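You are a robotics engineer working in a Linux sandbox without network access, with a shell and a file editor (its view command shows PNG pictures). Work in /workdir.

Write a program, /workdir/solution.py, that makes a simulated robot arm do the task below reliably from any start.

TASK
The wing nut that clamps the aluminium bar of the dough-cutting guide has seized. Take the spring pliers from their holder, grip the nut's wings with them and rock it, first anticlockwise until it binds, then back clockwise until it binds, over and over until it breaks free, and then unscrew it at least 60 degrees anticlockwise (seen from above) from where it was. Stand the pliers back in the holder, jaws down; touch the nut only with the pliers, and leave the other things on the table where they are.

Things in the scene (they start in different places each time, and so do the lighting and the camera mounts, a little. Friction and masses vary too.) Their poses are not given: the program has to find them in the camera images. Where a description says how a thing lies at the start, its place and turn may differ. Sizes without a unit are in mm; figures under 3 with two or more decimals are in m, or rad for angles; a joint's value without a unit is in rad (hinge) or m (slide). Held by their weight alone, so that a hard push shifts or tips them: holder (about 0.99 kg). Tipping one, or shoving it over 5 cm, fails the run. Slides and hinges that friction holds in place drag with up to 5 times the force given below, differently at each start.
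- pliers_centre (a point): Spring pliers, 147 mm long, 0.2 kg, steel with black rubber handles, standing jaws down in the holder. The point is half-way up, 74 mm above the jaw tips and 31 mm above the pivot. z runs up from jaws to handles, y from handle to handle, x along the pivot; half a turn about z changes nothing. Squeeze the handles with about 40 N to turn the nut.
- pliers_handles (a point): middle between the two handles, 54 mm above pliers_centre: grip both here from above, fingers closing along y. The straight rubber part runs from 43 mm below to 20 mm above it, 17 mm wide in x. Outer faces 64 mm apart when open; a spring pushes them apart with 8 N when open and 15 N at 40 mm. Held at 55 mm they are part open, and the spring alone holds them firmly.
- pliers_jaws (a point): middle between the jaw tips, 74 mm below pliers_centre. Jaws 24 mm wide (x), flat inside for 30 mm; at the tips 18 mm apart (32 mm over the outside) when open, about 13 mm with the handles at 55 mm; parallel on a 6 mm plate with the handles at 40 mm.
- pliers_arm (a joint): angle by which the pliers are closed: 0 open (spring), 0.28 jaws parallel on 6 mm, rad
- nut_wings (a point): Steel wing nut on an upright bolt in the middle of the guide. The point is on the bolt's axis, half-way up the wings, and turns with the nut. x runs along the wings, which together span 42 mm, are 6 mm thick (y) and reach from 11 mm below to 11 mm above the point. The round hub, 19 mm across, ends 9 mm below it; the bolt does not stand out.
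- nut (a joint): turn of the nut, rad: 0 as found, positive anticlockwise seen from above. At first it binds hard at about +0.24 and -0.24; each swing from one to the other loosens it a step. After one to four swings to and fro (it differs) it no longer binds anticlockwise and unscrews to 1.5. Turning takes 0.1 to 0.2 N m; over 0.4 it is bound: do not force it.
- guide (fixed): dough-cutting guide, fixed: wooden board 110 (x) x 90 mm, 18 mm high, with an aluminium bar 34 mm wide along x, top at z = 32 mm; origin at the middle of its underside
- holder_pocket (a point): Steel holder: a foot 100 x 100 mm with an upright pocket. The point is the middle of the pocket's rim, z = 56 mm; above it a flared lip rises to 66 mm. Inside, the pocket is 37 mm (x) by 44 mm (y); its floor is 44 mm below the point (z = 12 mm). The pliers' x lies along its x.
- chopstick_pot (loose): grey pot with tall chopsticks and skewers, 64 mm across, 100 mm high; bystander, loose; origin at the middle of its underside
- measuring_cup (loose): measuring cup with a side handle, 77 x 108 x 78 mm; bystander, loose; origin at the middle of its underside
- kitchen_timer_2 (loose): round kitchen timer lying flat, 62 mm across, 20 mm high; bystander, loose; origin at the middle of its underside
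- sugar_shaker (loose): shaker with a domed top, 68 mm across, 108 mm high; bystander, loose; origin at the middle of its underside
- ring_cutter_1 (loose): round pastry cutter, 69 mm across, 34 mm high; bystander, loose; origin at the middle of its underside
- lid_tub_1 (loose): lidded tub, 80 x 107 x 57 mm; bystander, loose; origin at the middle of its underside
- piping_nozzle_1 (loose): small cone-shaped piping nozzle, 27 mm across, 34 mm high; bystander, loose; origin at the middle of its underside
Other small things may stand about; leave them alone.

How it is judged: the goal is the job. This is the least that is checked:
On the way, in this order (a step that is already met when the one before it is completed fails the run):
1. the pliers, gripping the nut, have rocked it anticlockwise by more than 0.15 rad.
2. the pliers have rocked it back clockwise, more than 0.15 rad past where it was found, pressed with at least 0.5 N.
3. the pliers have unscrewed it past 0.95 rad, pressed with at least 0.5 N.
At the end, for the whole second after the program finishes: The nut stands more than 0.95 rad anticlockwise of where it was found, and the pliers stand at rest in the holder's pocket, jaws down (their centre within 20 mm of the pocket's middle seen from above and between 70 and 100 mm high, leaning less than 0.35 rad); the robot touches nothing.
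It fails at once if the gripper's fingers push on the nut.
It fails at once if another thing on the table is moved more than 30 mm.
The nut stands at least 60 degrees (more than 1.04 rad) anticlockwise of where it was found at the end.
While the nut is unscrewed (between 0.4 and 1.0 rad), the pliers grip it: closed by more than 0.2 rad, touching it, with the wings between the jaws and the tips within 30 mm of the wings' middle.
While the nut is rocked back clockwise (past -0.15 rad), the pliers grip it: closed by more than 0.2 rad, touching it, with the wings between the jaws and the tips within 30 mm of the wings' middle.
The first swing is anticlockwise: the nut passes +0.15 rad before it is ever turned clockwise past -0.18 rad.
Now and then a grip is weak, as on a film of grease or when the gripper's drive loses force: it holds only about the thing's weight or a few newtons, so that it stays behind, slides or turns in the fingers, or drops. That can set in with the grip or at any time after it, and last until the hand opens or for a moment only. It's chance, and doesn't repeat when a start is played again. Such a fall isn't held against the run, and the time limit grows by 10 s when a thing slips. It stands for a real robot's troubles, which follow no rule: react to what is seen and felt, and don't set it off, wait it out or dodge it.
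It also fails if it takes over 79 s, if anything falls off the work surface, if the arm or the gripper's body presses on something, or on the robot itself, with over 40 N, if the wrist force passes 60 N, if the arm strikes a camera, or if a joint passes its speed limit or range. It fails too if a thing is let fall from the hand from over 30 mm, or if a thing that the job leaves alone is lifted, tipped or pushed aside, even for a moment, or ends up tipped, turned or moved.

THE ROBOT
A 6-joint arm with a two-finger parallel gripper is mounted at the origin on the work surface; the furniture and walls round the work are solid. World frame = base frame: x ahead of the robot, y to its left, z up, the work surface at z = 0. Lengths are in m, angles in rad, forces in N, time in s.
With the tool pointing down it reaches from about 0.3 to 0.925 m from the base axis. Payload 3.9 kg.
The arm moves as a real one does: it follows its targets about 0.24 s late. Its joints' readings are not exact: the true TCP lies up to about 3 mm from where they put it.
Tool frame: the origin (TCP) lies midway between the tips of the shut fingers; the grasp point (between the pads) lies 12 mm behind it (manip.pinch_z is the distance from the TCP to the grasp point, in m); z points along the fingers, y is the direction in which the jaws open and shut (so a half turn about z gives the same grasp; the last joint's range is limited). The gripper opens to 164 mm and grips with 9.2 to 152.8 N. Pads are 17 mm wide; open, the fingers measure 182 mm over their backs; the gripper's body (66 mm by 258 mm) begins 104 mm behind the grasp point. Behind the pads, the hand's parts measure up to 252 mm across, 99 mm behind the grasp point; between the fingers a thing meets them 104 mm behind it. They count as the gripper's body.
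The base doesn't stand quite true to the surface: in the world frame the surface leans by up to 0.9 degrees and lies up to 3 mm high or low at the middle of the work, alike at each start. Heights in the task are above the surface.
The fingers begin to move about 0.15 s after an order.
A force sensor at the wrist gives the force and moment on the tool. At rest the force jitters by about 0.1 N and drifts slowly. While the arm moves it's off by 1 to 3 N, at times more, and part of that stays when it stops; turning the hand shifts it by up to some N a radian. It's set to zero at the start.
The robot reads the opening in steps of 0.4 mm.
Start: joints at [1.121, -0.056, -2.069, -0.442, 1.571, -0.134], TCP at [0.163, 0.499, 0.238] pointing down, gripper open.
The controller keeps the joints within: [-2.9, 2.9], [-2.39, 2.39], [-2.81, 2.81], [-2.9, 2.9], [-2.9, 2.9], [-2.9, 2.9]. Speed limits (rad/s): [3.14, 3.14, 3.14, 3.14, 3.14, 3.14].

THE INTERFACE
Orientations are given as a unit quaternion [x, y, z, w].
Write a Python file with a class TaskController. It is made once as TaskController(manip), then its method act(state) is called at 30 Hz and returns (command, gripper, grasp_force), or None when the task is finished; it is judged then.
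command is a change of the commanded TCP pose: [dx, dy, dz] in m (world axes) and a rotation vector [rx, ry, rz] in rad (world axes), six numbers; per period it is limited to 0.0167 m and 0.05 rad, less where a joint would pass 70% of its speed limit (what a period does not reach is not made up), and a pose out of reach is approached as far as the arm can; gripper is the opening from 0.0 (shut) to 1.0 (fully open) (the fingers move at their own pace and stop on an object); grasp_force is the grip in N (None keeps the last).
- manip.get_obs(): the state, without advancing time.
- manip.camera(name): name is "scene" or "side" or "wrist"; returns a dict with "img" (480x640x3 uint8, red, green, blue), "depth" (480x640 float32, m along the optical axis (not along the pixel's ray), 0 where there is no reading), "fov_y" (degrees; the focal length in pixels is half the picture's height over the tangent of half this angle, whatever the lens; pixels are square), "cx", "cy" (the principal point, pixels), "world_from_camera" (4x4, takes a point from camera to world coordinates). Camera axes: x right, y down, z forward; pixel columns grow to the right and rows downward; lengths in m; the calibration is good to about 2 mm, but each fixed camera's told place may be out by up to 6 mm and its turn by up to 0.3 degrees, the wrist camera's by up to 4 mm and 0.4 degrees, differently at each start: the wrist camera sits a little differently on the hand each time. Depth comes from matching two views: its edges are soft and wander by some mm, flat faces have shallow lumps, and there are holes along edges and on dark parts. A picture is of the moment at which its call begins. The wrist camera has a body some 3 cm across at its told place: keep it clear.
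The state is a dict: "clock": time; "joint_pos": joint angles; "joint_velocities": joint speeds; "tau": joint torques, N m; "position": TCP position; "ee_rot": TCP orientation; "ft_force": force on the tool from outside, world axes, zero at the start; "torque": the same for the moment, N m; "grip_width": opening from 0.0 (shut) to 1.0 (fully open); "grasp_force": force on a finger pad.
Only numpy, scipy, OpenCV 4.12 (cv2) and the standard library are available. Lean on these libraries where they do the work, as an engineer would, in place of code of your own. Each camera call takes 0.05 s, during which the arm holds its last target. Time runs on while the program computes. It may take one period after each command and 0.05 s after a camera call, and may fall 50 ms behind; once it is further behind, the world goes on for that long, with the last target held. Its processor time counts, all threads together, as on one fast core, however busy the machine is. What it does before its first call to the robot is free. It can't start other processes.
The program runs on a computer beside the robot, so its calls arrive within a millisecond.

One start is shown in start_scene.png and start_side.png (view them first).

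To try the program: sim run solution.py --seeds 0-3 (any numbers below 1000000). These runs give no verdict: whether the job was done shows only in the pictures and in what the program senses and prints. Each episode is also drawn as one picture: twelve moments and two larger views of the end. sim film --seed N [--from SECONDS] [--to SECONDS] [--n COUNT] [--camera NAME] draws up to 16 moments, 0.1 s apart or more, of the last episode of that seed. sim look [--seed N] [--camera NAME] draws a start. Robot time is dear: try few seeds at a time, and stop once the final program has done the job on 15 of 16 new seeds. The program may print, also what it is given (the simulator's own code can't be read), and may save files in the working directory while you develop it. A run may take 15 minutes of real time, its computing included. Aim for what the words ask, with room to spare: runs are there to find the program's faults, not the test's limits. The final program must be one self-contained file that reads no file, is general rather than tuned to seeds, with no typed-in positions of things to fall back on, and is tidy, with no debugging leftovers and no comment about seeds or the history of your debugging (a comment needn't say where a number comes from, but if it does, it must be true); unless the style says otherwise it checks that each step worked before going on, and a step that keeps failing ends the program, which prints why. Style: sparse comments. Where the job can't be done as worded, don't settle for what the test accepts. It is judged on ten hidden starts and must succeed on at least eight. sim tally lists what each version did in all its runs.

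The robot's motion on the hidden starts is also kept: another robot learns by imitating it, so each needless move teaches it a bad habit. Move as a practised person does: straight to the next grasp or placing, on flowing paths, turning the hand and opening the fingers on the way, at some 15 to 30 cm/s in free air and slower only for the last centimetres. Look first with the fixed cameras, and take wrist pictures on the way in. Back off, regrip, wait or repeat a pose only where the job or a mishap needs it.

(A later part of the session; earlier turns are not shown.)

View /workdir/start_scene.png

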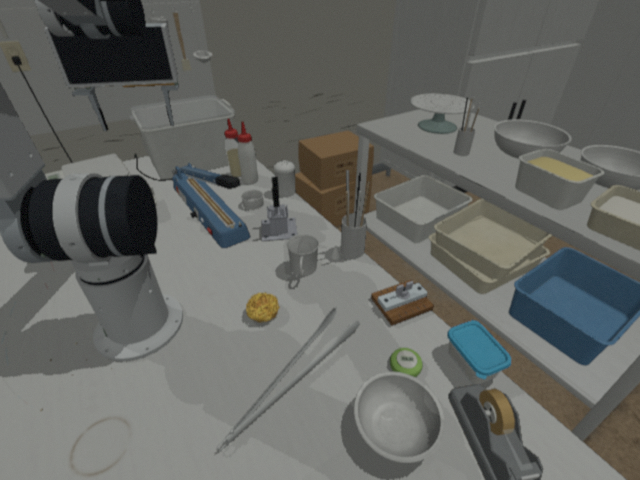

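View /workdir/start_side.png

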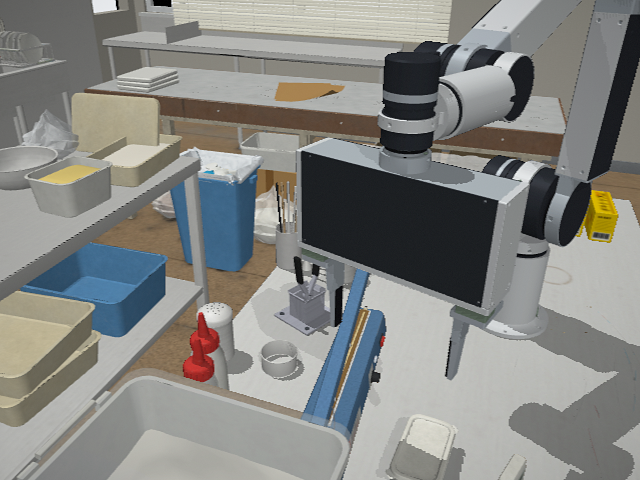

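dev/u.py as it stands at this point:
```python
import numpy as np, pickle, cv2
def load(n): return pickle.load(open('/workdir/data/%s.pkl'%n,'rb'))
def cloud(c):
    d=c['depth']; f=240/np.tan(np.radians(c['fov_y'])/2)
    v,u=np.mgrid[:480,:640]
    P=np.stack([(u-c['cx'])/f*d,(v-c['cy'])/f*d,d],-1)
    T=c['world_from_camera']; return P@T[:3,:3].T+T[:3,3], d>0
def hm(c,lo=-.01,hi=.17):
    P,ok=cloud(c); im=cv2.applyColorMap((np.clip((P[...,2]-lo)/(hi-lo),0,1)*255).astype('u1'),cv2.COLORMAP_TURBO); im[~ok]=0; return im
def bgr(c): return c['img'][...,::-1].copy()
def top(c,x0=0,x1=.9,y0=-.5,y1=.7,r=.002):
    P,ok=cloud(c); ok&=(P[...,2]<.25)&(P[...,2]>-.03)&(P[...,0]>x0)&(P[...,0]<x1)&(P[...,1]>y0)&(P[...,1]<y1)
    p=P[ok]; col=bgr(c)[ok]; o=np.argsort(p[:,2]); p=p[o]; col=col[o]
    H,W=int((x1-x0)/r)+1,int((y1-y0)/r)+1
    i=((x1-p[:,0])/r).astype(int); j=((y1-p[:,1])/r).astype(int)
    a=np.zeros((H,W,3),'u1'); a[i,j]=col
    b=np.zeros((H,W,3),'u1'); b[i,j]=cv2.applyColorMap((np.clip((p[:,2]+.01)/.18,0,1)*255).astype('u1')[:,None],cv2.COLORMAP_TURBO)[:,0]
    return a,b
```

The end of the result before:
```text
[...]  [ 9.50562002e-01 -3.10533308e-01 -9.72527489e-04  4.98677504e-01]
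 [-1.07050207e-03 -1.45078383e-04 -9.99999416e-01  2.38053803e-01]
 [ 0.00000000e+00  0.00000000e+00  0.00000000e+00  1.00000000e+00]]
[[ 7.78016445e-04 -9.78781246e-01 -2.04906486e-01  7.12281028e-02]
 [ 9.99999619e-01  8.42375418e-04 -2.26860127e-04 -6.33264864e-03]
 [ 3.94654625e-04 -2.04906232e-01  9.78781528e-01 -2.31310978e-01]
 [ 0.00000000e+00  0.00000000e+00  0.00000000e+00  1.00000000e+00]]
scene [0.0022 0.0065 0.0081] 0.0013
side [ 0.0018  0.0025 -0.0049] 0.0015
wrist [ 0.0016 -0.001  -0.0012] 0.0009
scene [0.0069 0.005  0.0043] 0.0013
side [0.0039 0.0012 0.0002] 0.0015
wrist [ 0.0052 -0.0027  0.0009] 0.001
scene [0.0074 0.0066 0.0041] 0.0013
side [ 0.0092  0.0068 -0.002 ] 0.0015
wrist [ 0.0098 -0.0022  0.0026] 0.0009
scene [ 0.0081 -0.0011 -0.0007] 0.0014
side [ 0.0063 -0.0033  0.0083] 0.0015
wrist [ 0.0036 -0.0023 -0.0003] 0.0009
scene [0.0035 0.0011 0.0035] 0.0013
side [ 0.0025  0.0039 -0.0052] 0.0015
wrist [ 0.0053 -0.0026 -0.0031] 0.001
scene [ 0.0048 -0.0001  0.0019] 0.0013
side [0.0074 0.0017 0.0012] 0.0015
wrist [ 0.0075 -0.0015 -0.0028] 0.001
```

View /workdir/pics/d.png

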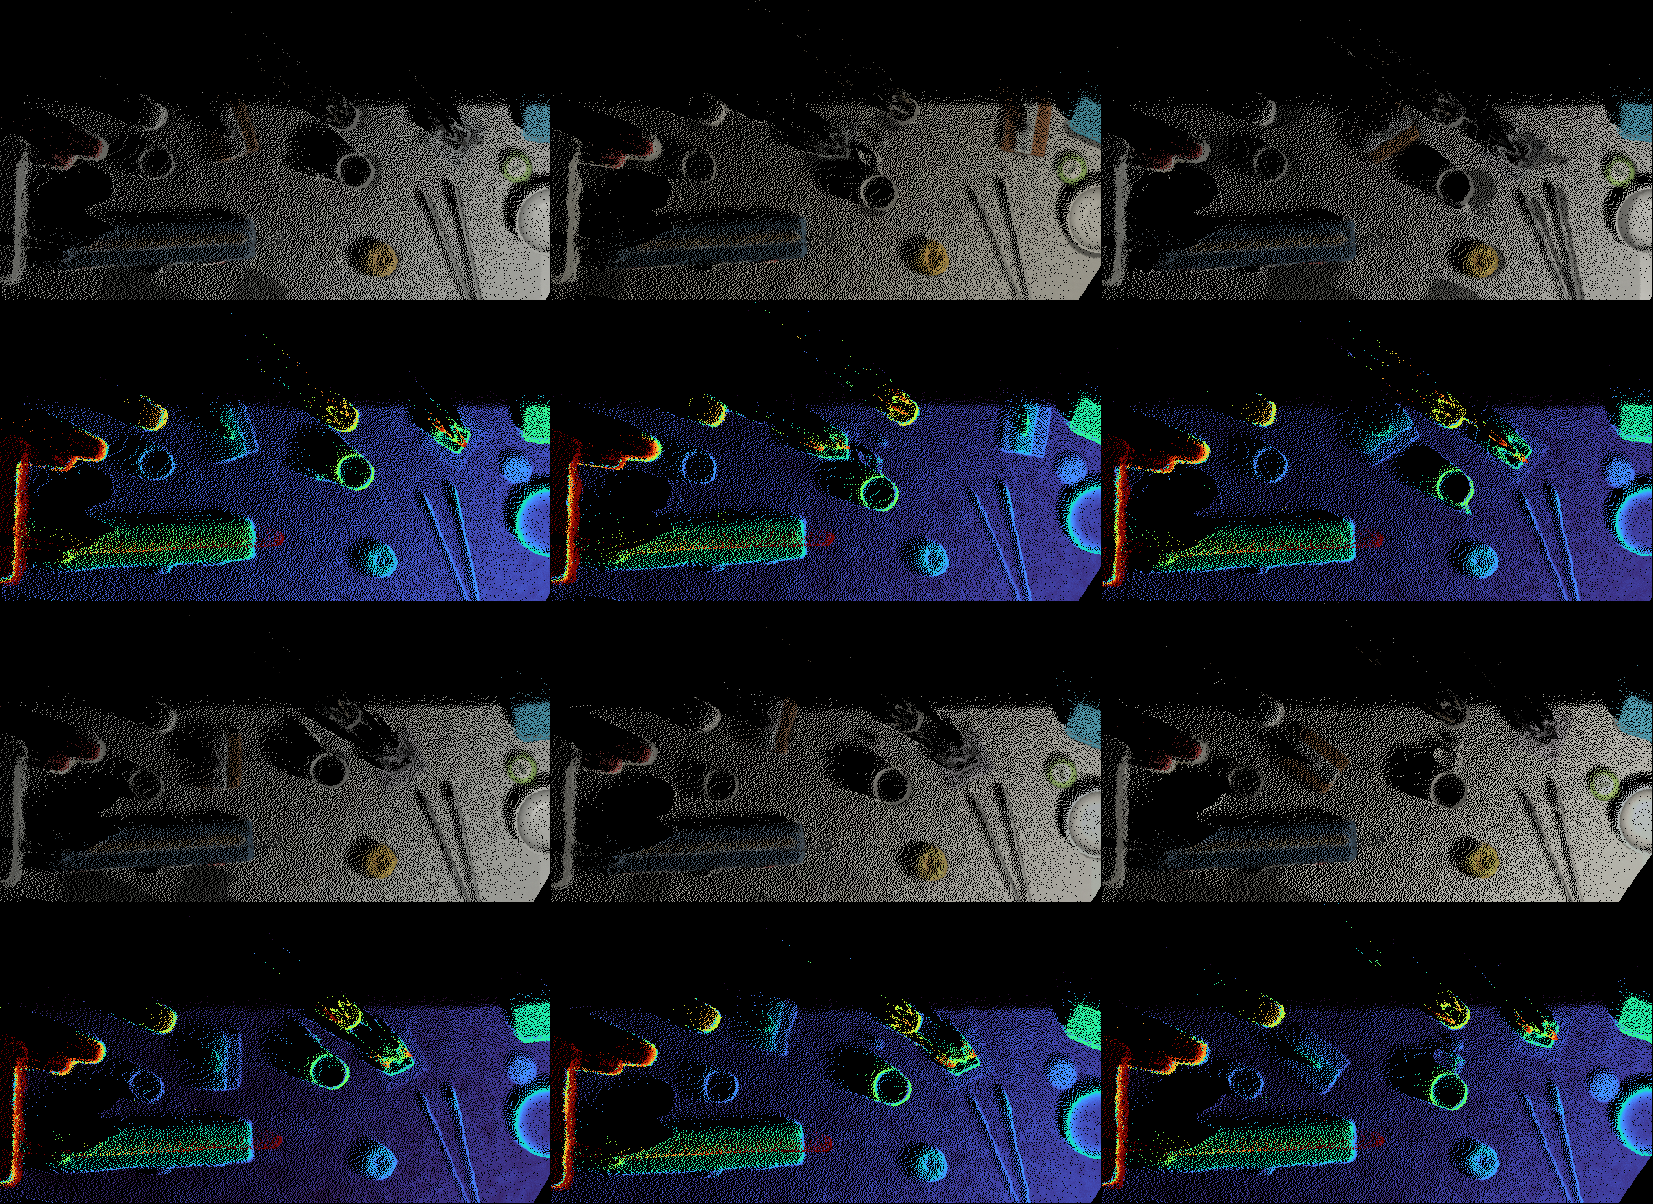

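```bash
cd /workdir; cat > dev/look.py <<'E'
import numpy as np, pickle, os
from scipy.spatial.transform import Rotation as R
class TaskController:
    def __init__(s, manip):
        s.m=manip; s.g=s.run(); s.out=[]; s.log=[]
    def act(s, st):
        s.st=st
        s.log.append((st, getattr(s,'c',None)))
        return next(s.g,None)
    def go(s,p,yaw,T,grip):
        a=s.c.copy(); b=np.r_[p,yaw]; n=int(T*30)
        for i in range(1,n+1):
            u=i/n; t=a+(b-a)*(10*u**3-15*u**4+6*u**5); d=t-s.c; s.c=t
            yield np.r_[d[:3],0,0,d[3]],grip,None
        for i in range(15): yield np.zeros(6),grip,None
        s.out.append(dict(wrist=s.m.camera('wrist'),st=s.st,scene=s.m.camera('scene'),side=s.m.camera('side')))
    def run(s):
        s.c=np.r_[s.st['position'],1.255]
        yield from s.go([.42,.19,.28],0.3,2,.5)
        yield from s.go([.47,.19,.19],0.3,1,.5)
        yield from s.go([.42,-.24,.30],-.5,2,.5)
        yield from s.go([.47,-.25,.20],-.5,1,.5)
        pickle.dump((s.out,s.log),open('/workdir/data/look.pkl','wb'))
E
sim run dev/look.py --seeds 0; cd dev; python3 -c "
from u import *
o,log=load('look')
cv2.imwrite('../pics/d.png',np.vstack([np.hstack([f(d['wrist'])[:340] for f in (bgr,hm)]) for d in o]))
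cv2.imwrite('../pics/e.png',np.vstack([np.hstack([cv2.resize(f(load('s%d'%i)['scene'])[160:360,240:460],None,fx=3,fy=3,interpolation=cv2.INTER_CUBIC) for i in (0,1,2)]) for f in (bgr,hm)]))
for st,c in log[::4]:
  if c is not None: print(round(st['clock'],2),c.round(4),st['position'].round(4),st['joint_pos'][[0,5]].round(3),st['ft_force'].round(1),st['torque'].round(3),round(st['grip_width']*164,1))
"
```

View /workdir/pics/d.png

View /workdir/pics/e.png

```text
seed 0: ran (9.9 s)
  peaks (forces smoothed over 0.04 s; joint_speed as a share of its limit): {'wrist_N': 1.38, 'joint_speed': 0.28}
seed 0 drawn, picture: /workdir/pics/film_7_0.png
1 run
0.13 [0.1636 0.4979 0.2382 1.2524] [0.1629 0.4987 0.2381] [ 1.121 -0.134] [-0.1 -0.2  0.1] [-0.013 -0.005 -0.013] 163.9
0.27 [0.1678 0.4927 0.2389 1.2366] [0.1632 0.4986 0.2385] [ 1.12  -0.134] [-0.3  0.1 -0.2] [0.039 0.029 0.004] 152.4
0.4 [0.1778 0.4808 0.2405 1.1997] [0.1659 0.4958 0.2393] [ 1.113 -0.132] [-1.2  0.7  0.4] [0.067 0.068 0.017] 133.3
0.53 [0.1942 0.4611 0.2432 1.1386] [0.1728 0.4875 0.2402] [ 1.094 -0.125] [-1.   1.7 -1.7] [0.083 0.081 0.007] 113.4
0.67 [0.2169 0.4339 0.2469 1.0546] [0.1855 0.4726 0.2423] [ 1.058 -0.115] [-1.1  1.5  0.3] [0.086 0.09  0.011] 93.5
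0.8 [0.2445 0.4007 0.2514 0.9518] [0.2043 0.4508 0.2454] [ 1.003 -0.102] [-1.5  1.2 -1.1] [0.09  0.09  0.005] 82.8
0.93 [0.2754 0.3636 0.2564 0.837 ] [0.2287 0.4224 0.2494] [ 0.928 -0.089] [-0.9  0.1 -1.9] [ 0.06   0.075 -0.001] 82.0
1.07 [0.3075 0.3251 0.2616 0.718 ] [0.2572 0.389  0.2541] [ 0.835 -0.077] [-0.5  2.4 -0.1] [0.03  0.019 0.009] 82.0
1.2 [0.3384 0.288  0.2667 0.6032] [0.288  0.3526 0.259 ] [ 0.731 -0.068] [ 1.6  1.4 -0.8] [-0.    -0.    -0.006] 82.0
1.33 [0.366  0.2548 0.2712 0.5004] [0.3187 0.3155 0.2635] [ 0.623 -0.061] [-1.1  0.  -0.4] [-0.035 -0.055 -0.009] 82.0
1.47 [0.3887 0.2276 0.2749 0.4164] [0.3469 0.2802 0.2673] [ 0.521 -0.054] [ 1.1 -0.8 -0.6] [-0.078 -0.059  0.001] 82.0
1.6 [0.4051 0.2079 0.2776 0.3553] [0.372  0.2495 0.2719] [ 0.433 -0.047] [1.3 0.2 0.6] [-0.106 -0.099 -0.023] 82.0
1.73 [0.4151 0.1959 0.2792 0.3184] [0.3918 0.2249 0.2754] [ 0.365 -0.04 ] [ 2.4 -0.4 -0. ] [-0.127 -0.104 -0.014] 82.0
1.87 [0.4193 0.1908 0.2799 0.3026] [0.4056 0.2073 0.2777] [ 0.318 -0.034] [ 1.7 -1.4 -0.2] [-0.129 -0.085 -0.014] 82.0
2.0 [0.42 0.19 0.28 0.3 ] [0.4141 0.1972 0.2793] [ 0.291 -0.03 ] [ 1.1 -1.2 -0. ] [-0.117 -0.069 -0.004] 82.0
2.13 [0.42 0.19 0.28 0.3 ] [0.4179 0.1927 0.28  ] [ 0.279 -0.028] [ 0.6 -0.6 -0.2] [-0.055 -0.05  -0.018] 82.0
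2.27 [0.42 0.19 0.28 0.3 ] [0.4194 0.1912 0.2803] [ 0.275 -0.028] [ 0.2 -0.4  0.1] [-0.035 -0.008 -0.002] 82.0
2.4 [0.42 0.19 0.28 0.3 ] [0.4198 0.1907 0.2803] [ 0.273 -0.028] [ 0.4 -0.3 -0.5] [-0.03  -0.012 -0.001] 82.0
2.68 [0.42 0.19 0.28 0.3 ] [0.4201 0.1904 0.2804] [ 0.273 -0.027] [ 0.5 -0.5 -0.4] [-0.027 -0.022 -0.002] 82.0
2.82 [0.4218 0.19   0.2768 0.3   ] [0.4201 0.1904 0.2804] [ 0.273 -0.027] [ 0.6 -0.5 -0.2] [-0.027 -0.005 -0.01 ] 82.0
2.95 [0.4282 0.19   0.2653 0.3   ] [0.4217 0.1905 0.2795] [ 0.272 -0.027] [ 0.7 -0.3  1.5] [-0.016  0.009 -0.009] 82.0
3.08 [0.4388 0.19   0.2461 0.3   ] [0.4258 0.1906 0.2722] [ 0.27 -0.03] [0.6 0.4 1.3] [-0.028  0.052 -0.007] 82.0
3.22 [0.4512 0.19   0.2239 0.3   ] [0.4337 0.1906 0.2579] [ 0.265 -0.034] [-0.2 -1.5  1.4] [-0.028  0.035 -0.014] 82.0
3.35 [0.4618 0.19   0.2047 0.3   ] [0.4444 0.1907 0.2389] [ 0.26 -0.04] [ 0.1 -1.9  0.3] [-0.032 -0.016  0.004] 82.0
3.48 [0.4682 0.19   0.1932 0.3   ] [0.4551 0.1906 0.2192] [ 0.254 -0.045] [ 0.9  0.5 -1. ] [-0.026 -0.054 -0.002] 82.0
3.62 [0.47 0.19 0.19 0.3 ] [0.4632 0.1905 0.2037] [ 0.249 -0.05 ] [ 0.7 -1.  -2. ] [-0.049 -0.066  0.002] 82.0
3.75 [0.47 0.19 0.19 0.3 ] [0.4676 0.1904 0.1952] [ 0.247 -0.052] [ 0.8 -0.4 -1.2] [-0.018 -0.043 -0.007] 82.0
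3.88 [0.47 0.19 0.19 0.3 ] [0.4694 0.1904 0.1921] [ 0.246 -0.053] [ 0.9 -0.7 -0.3] [-0.038 -0.021 -0.013] 82.0
4.02 [0.47 0.19 0.19 0.3 ] [0.47   0.1904 0.1911] [ 0.246 -0.054] [ 0.2 -0.1  0. ] [-0.014 -0.008  0.003] 82.0
4.15 [0.47 0.19 0.19 0.3 ] [0.4702 0.1904 0.1908] [ 0.246 -0.054] [ 0.3 -0.2  0. ] [-0.019 -0.011 -0.013] 82.0
4.43 [0.4699 0.1888 0.1903 0.2979] [0.4701 0.1904 0.1905] [ 0.246 -0.054] [ 0.5 -0.1 -0.2] [-0.009 -0.009 -0.014] 82.0
4.57 [0.469  0.1817 0.1921 0.2846] [0.4702 0.1897 0.1903] [ 0.244 -0.054] [ 0.9  0.1 -0.7] [ 0.017 -0.026 -0.   ] 82.0
4.7 [0.4671 0.1651 0.1964 0.2537] [0.4698 0.1854 0.1914] [ 0.236 -0.054] [ 0.4 -0.1  0. ] [ 0.078 -0.02  -0.008] 82.0
4.83 [0.4639 0.1376 0.2034 0.2025] [0.4684 0.174  0.1944] [ 0.215 -0.055] [ 0.9  0.6 -0.9] [ 0.112 -0.03   0.009] 82.0
4.97 [0.4595 0.0998 0.2131 0.1321] [0.4663 0.1532 0.1999] [ 0.174 -0.057] [1.2 0.6 0.3] [ 0.117 -0.032 -0.003] 82.0
5.1 [0.4541 0.0535 0.2249 0.046 ] [0.4633 0.1223 0.2079] [ 0.111 -0.063] [-0.9  1.  -2. ] [ 0.103 -0.027  0.003] 82.0
5.23 [ 0.4481  0.0018  0.2381 -0.0501] [0.4594 0.0823 0.2183] [ 0.026 -0.074] [ 1.3 -1.3 -0.8] [ 0.067 -0.026  0.   ] 82.0
5.37 [ 0.4419 -0.0518  0.2519 -0.1499] [0.4537 0.0353 0.2291] [-0.077 -0.09 ] [-0.1 -0.2 -0.4] [ 0.022  0.    -0.013] 82.0
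5.5 [ 0.4359 -0.1035  0.2651 -0.246 ] [ 0.4482 -0.0156  0.242 ] [-0.192 -0.11 ] [-0.8 -1.9  0.2] [-0.028 -0.022 -0.009] 82.0
5.63 [ 0.4305 -0.1498  0.2769 -0.3321] [ 0.4424 -0.067   0.2551] [-0.308 -0.13 ] [-1.1 -0.3  0.1] [-0.078 -0.018 -0.006] 82.0
5.77 [ 0.4261 -0.1876  0.2866 -0.4025] [ 0.4365 -0.1155  0.2679] [-0.415 -0.146] [ 1.8 -3.1  0.8] [-0.125  0.003 -0.01 ] 82.0
5.9 [ 0.4229 -0.2151  0.2936 -0.4537] [ 0.431  -0.1579  0.2792] [-0.505 -0.156] [ 0.4 -4.4  1.7] [-0.181  0.01  -0.017] 82.0
6.03 [ 0.421  -0.2317  0.2979 -0.4846] [ 0.4263 -0.1917  0.2879] [-0.573 -0.161] [ 0.9 -2.5  0.7] [-0.193 -0.003 -0.018] 82.0
6.17 [ 0.4201 -0.2388  0.2997 -0.4979] [ 0.4228 -0.2156  0.294 ] [-0.62  -0.163] [-0.1 -3.   0.9] [-0.186  0.005 -0.016] 82.0
6.3 [ 0.42 -0.24  0.3  -0.5 ] [ 0.4211 -0.2298  0.2977] [-0.646 -0.164] [-0.4 -3.   0.3] [-0.148  0.005 -0.01 ] 82.0
6.43 [ 0.42 -0.24  0.3  -0.5 ] [ 0.4204 -0.2361  0.2994] [-0.658 -0.164] [ 0.1 -1.8 -0.2] [-0.108 -0.004 -0.017] 82.0
6.57 [ 0.42 -0.24  0.3  -0.5 ] [ 0.4202 -0.2384  0.3   ] [-0.662 -0.164] [ 0.2 -1.8 -0.3] [-0.077 -0.005 -0.015] 82.0
6.7 [ 0.42 -0.24  0.3  -0.5 ] [ 0.4202 -0.2391  0.3003] [-0.663 -0.164] [ 0.9 -1.  -0. ] [-0.055 -0.006 -0.011] 82.0
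6.98 [ 0.42 -0.24  0.3  -0.5 ] [ 0.4202 -0.2395  0.3004] [-0.664 -0.164] [ 0.3 -0.9 -0.1] [-0.053  0.003 -0.007] 82.0
7.12 [ 0.4218 -0.2404  0.2965 -0.5   ] [ 0.4202 -0.2396  0.3003] [-0.664 -0.164] [ 0.3 -0.8  0. ] [-0.044  0.004 -0.01 ] 82.0
7.25 [ 0.4282 -0.2416  0.2837 -0.5   ] [ 0.4215 -0.2405  0.2994] [-0.664 -0.164] [ 0.2 -1.2  0.4] [-0.069  0.026 -0.006] 82.0
7.38 [ 0.4388 -0.2438  0.2624 -0.5   ] [ 0.4254 -0.2415  0.2913] [-0.66 -0.16] [ 0.1 -1.1  1.2] [-0.037  0.047 -0.009] 82.0
7.52 [ 0.4512 -0.2462  0.2376 -0.5   ] [ 0.4333 -0.2431  0.2754] [-0.653 -0.153] [ 0.4 -1.2  0.6] [-0.055  0.024 -0.018] 82.0
7.65 [ 0.4618 -0.2484  0.2163 -0.5   ] [ 0.444  -0.2454  0.2542] [-0.644 -0.143] [-0.4 -1.9 -0.2] [-0.064 -0.003 -0.016] 82.0
7.78 [ 0.4682 -0.2496  0.2035 -0.5   ] [ 0.4547 -0.2474  0.2323] [-0.634 -0.134] [ 1.4 -0.5 -1. ] [-0.059 -0.038 -0.   ] 82.0
7.92 [ 0.47 -0.25  0.2  -0.5 ] [ 0.4629 -0.2489  0.2151] [-0.627 -0.127] [ 0.9  0.3 -0.3] [-0.069 -0.065 -0.002] 82.0
8.05 [ 0.47 -0.25  0.2  -0.5 ] [ 0.4674 -0.2495  0.2056] [-0.623 -0.123] [ 1.  -0.8 -1.3] [-0.06  -0.049 -0.015] 82.0
8.18 [ 0.47 -0.25  0.2  -0.5 ] [ 0.4693 -0.2497  0.2023] [-0.622 -0.121] [ 0.7 -1.2 -0.2] [-0.064 -0.024 -0.017] 82.0
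8.32 [ 0.47 -0.25  0.2  -0.5 ] [ 0.4699 -0.2498  0.2012] [-0.621 -0.121] [ 0.4 -1.4  0.2] [-0.062 -0.01  -0.022] 82.0
8.45 [ 0.47 -0.25  0.2  -0.5 ] [ 0.4701 -0.2497  0.2008] [-0.621 -0.121] [ 0.3 -1.3  0.4] [-0.059 -0.007 -0.003] 82.0
```

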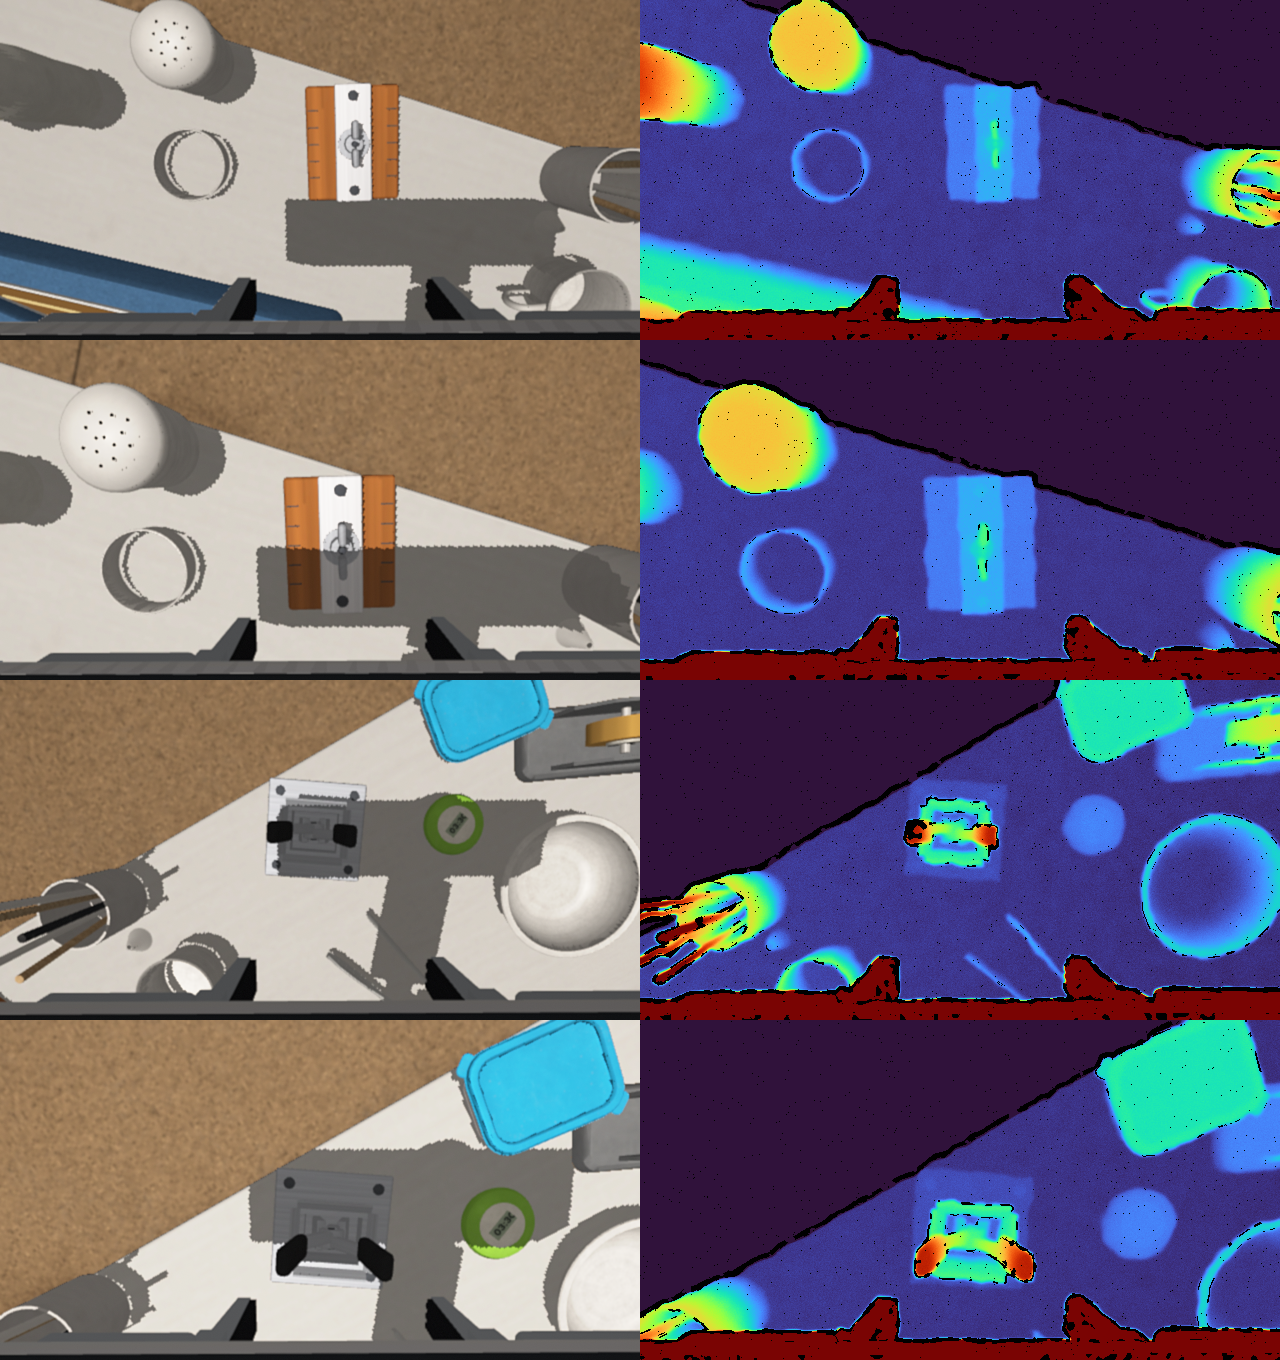

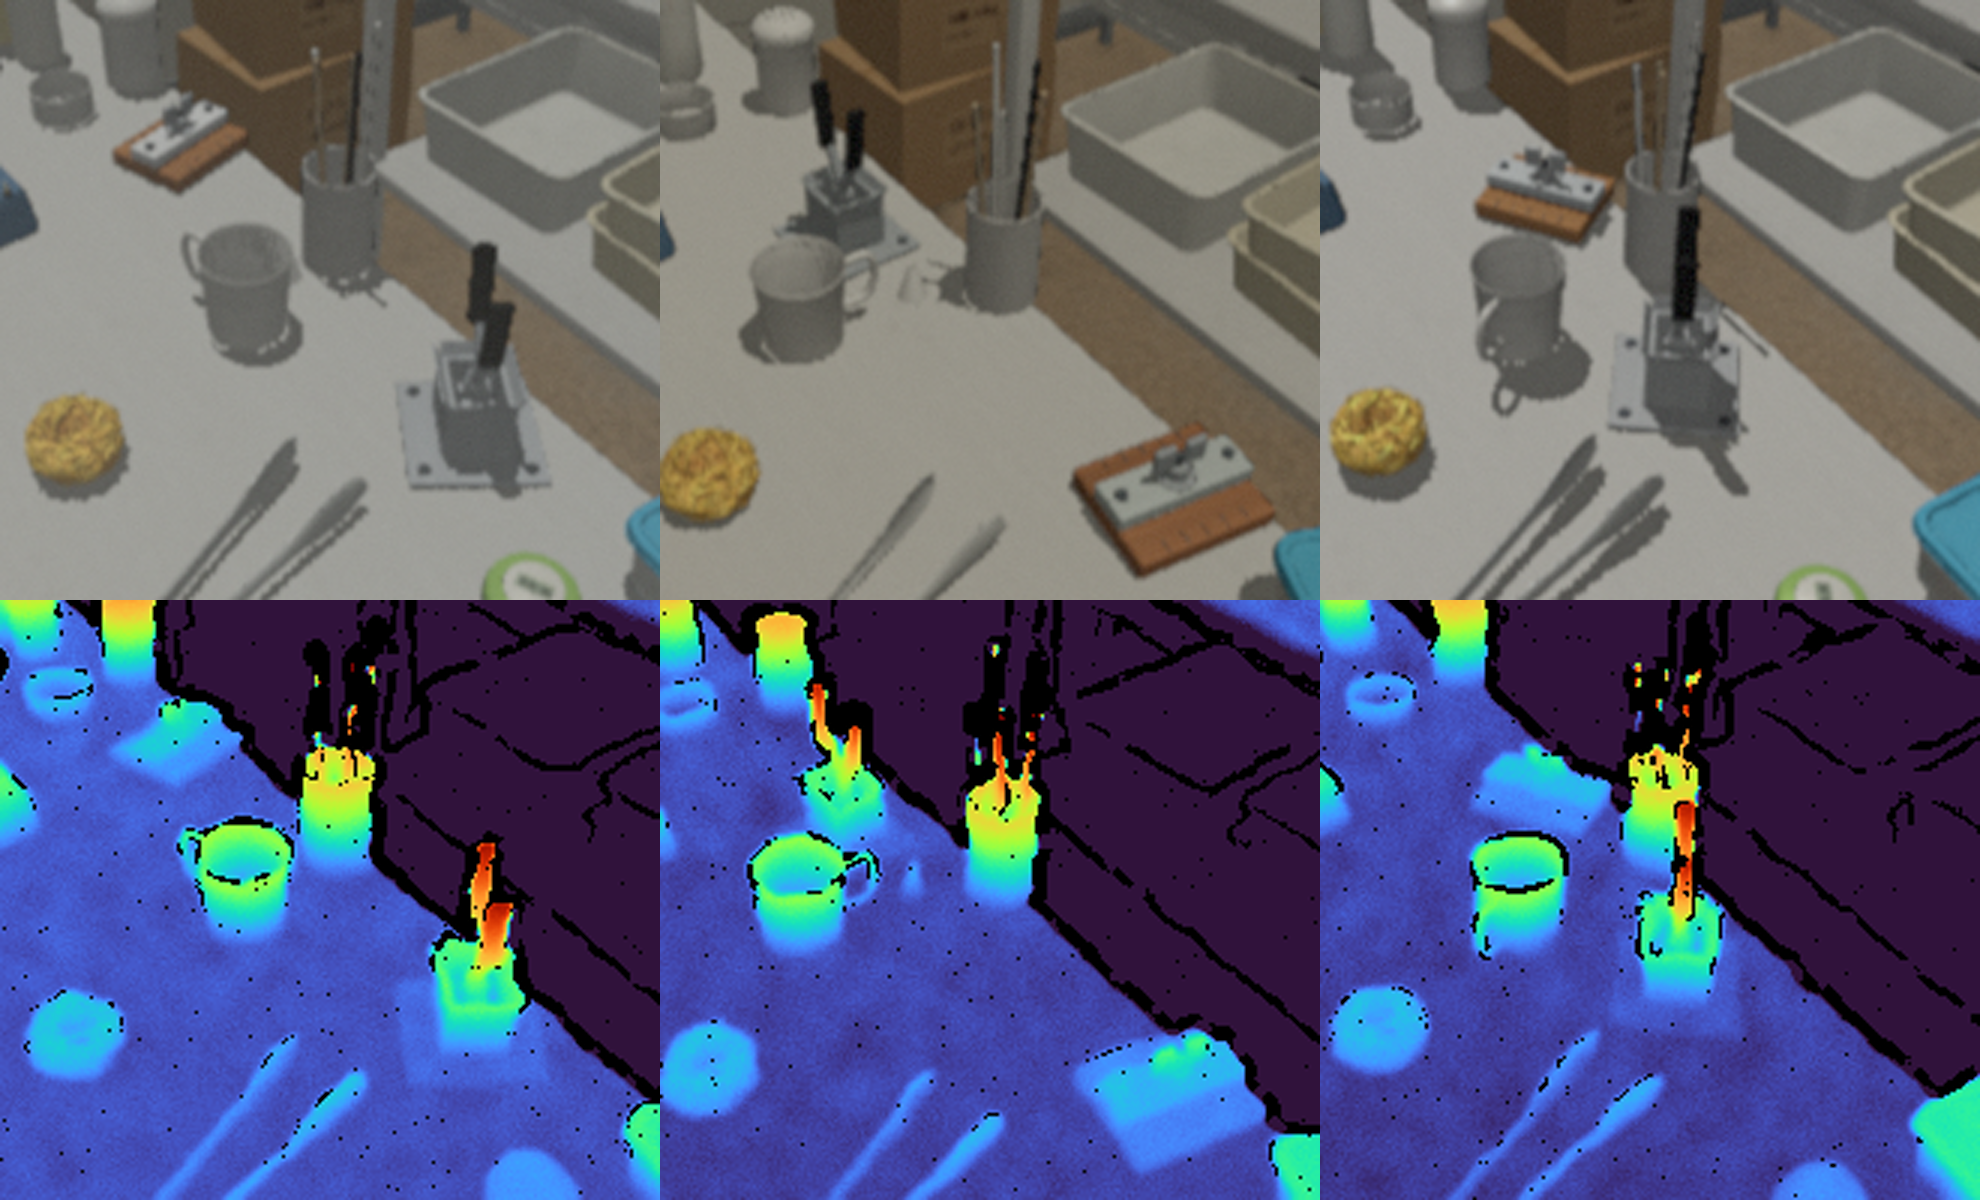

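```bash
cd /workdir/dev; python3 -c "
from u import *
o,log=load('look')
def z(im,u,v,r=75): return cv2.resize(im[v-r:v+r,u-r:u+r],None,fx=3,fy=3,interpolation=cv2.INTER_CUBIC)
C=[(352,145),(340,205),(315,150),(332,210)]
cv2.imwrite('../pics/d.png',np.vstack([np.hstack([z(bgr(d['wrist']),*c) for d,c in zip(o,C)]),np.hstack([z(hm(d['wrist'],0,.07 if i<2 else .17),*c) for i,(d,c) in enumerate(zip(o,C))])]))
np.set_printoptions(linewidth=250)
P,ok=cloud(o[1]['wrist']); print((P[175:245:2,330:358,2]*1000*ok[175:245:2,330:358]).round().astype(int))
P,ok=cloud(o[2]['wrist']); m=ok[:310,:120]&(P[:310,:120,2]>.15); p=P[:310,:120][m]; print(np.percentile(p,[0,5,50,95,100],axis=0))
P,ok=cloud(o[3]['wrist']); print((P[205:270:2,270:400:3,2]*1000*ok[205:270:2,270:400:3]).round().clip(0).astype(int))
cv2.imwrite('../pics/e.png',np.hstack([bgr(o[3]['side']),bgr(o[1]['side']),bgr(o[3]['scene'])]))
"
```

View /workdir/pics/d.png

View /workdir/pics/e.png

```text
[[30 32 31 31 32 31 31 31 31 30 31 30 32 32 31 32 31 32 32 31 30 32 31 32 32 31 31 31]
 [31 30 32 31 30 31 31 31 31 31 30 32 30 32 31 31 32 31 32 32 32 31 33 32 33 32 32 32]
 [32 32 31 32 31 31 31 30 29 32 31 31 32 31 32 32 31 31 31 33 33 30 32 32 31 30 30 32]
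 [32 32 31 32 33 32 32 33 33 35 36 36 37 36 35 34 32 32 32 30 31 31 31 29 31 32 33 30]
 [30 31 32 33 32 32 33 33 36 40 45 46 48 48 47 44 42 37 35 33 33 32 31 32 32 32 31 31]
 [31 31 32 33 32 33 34 35  0  0 49 54 58 59 59 57  0 48 40 36 31 32 32 31 32 32 32 32]
 [32 30 32 31 32 32 32 36  0  0 53 57 61 63 62 63 60 56 50 41 36 32 33 30 31 32 32 31]
 [32 33 32 32 32 31 34 36  0 48 55 60 60 62 63 62 62 59 54 46 39 33 31 32 33 32 31 32]
 [31 31 32 32 32 34 35 38 43 51 57 59 63 63 63 63 61  0  0 47 39 34 33 32 31 32 32 32]
 [32 33 33 33 32 34 35 40 47 52 58 60 62 62 63 63 62  0  0 48 41 34 33 33 32 31 32 31]
 [34 33 33 33 33 34 35 43 50 55 60 63 63 63 64 63 61  0  0 48 40 35 34 33 33 32 33 33]
 [34 33 34 33 34 35 38 44 51 56 61 62 63 61 64 63 63  0  0 47 40 36 35 35 36 33 33 32]
 [34 34 34 34 37 38 42 48 54 57 60 63 62 64 64 63 62  0  0 49 42 37 35 34 34 32 33 32]
 [34 36 34 39 38 42 47 49 53 57 59 61 64 62 63 63 62 59 55 49 43 40 38 35 34 34 33 33]
 [35 37 39 42 43 43 46 50 54 55 58 59 63 62 62 63 59 56 51 48 46 41 39 37 36 34 32 34]
 [38 39 40 44 44 43 46 47 51 52 57 59 60 60 59 56 54 51 47 45 43 41 39 37 35 33 33 34]
 [40 41 43 41 42 44 44 46 48 50 52 55 55 55 54 51 50 46 46 42 43 43 42 37 35 35 34 33]
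 [39 42 43 44 43 44 43 45 49 50 51 52 53 54 53 51 49 45 43 43 42 42 39 37 35 32 33 32]
 [39 41 42 43 43 44 45 46 48 51 51 52 55 52 53 51 49 46 46 45 42 41 38 35 34 32 32 32]
 [35 39 40 42 42 42 45 44 46 48 49 51 52 52 50 49 46 45 45 43 42 40 36 36 31 34 32 32]
 [34 34 36 38 41 42 43 44 45 48 48 50 51 50 50 48 45 44 42 42 40 37 34 34 32 33 32 33]
 [33 33 34 34 35 40 42 46 48 51 53 52 53 53 50 48 45 41 41 38 35 35 33 33 33 32 32 31]
 [32 32 32 33 36 38 42 48 53 56 59 59 59 58 55 50 46 40 37 35 34 33 34 32 33 30 31 32]
 [31 31 32 34 36 35 43 49 56 59 61 64 62 60 57 48  0 37 34 33 33 32 31 32 30 32 30 30]
 [31 33 32 34 33 34 41 50 57 61 63 64 63 61 54  0  0 35 33 33 32 32 32 31 30 32 30 31]
 [32 32 30 32 32 32 38 44  0 60 62 62 63 61 54  0  0 33 32 31 31 30 31 31 30 31 32 30]
 [30 31 33 32 32 33 35 40  0 57 62 64 62 61 57  0  0 32 32 32 31 31 31 30 31 31 31 32]
 [32 32 31 31 30 31 34 36 46 53 60 64 61 61 59 51  0 36 31 32 31 31 31 32 31 29 30 32]
 [32 32 31 31 31 32 32 35 41 50 56 63 62 64 61 56  0 37 31 31 32 30 31 31 31 29 30 30]
 [31 30 31 31 32 31 33 34 40 47 54 59 62 64 62 58 50 42 35 31 29 32 31 31 30 32 30 31]
 [31 32 31 31 32 31 31 35 41 47 53 58 61 63 62 59 52 44 35 31 34 31 31 31 31 29 32 30]
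 [31 32 31 32 31 31 30 34 39 43 49 57 59 61 61 59 53 44 37 32 31 29 31 32 29 30 31 32]
 [31 31 29 32 33 32 32 33 35 40 44 51 53 54 55 53 47 41 35 32 31 30 30 31 32 30 31 33]
 [30 31 31 31 31 31 30 32 33 33 36 37 41 41 39 37 34 33 31 31 31 31 30 31 32 31 32 31]
 [30 31 32 30 31 31 31 33 32 31 31 31 32 31 32 32 31 32 30 30 32 30 30 30 32 31 31 32]]
[[ 0.48857508 -0.06311414  0.1500943 ]
 [ 0.4907021  -0.06080216  0.15205145]
 [ 0.51195196 -0.03753912  0.17461234]
 [ 0.54003229 -0.00768307  0.21167761]
 [ 0.54648626  0.01063927  0.2205028 ]]
[[0 3 5 ... 0 0 0]
 [0 2 5 ... 0 0 0]
 [0 3 4 ... 0 0 0]
 ...
 [0 0 0 ... 0 0 0]
 [0 0 0 ... 0 0 0]
 [0 1 0 ... 0 0 0]]
```

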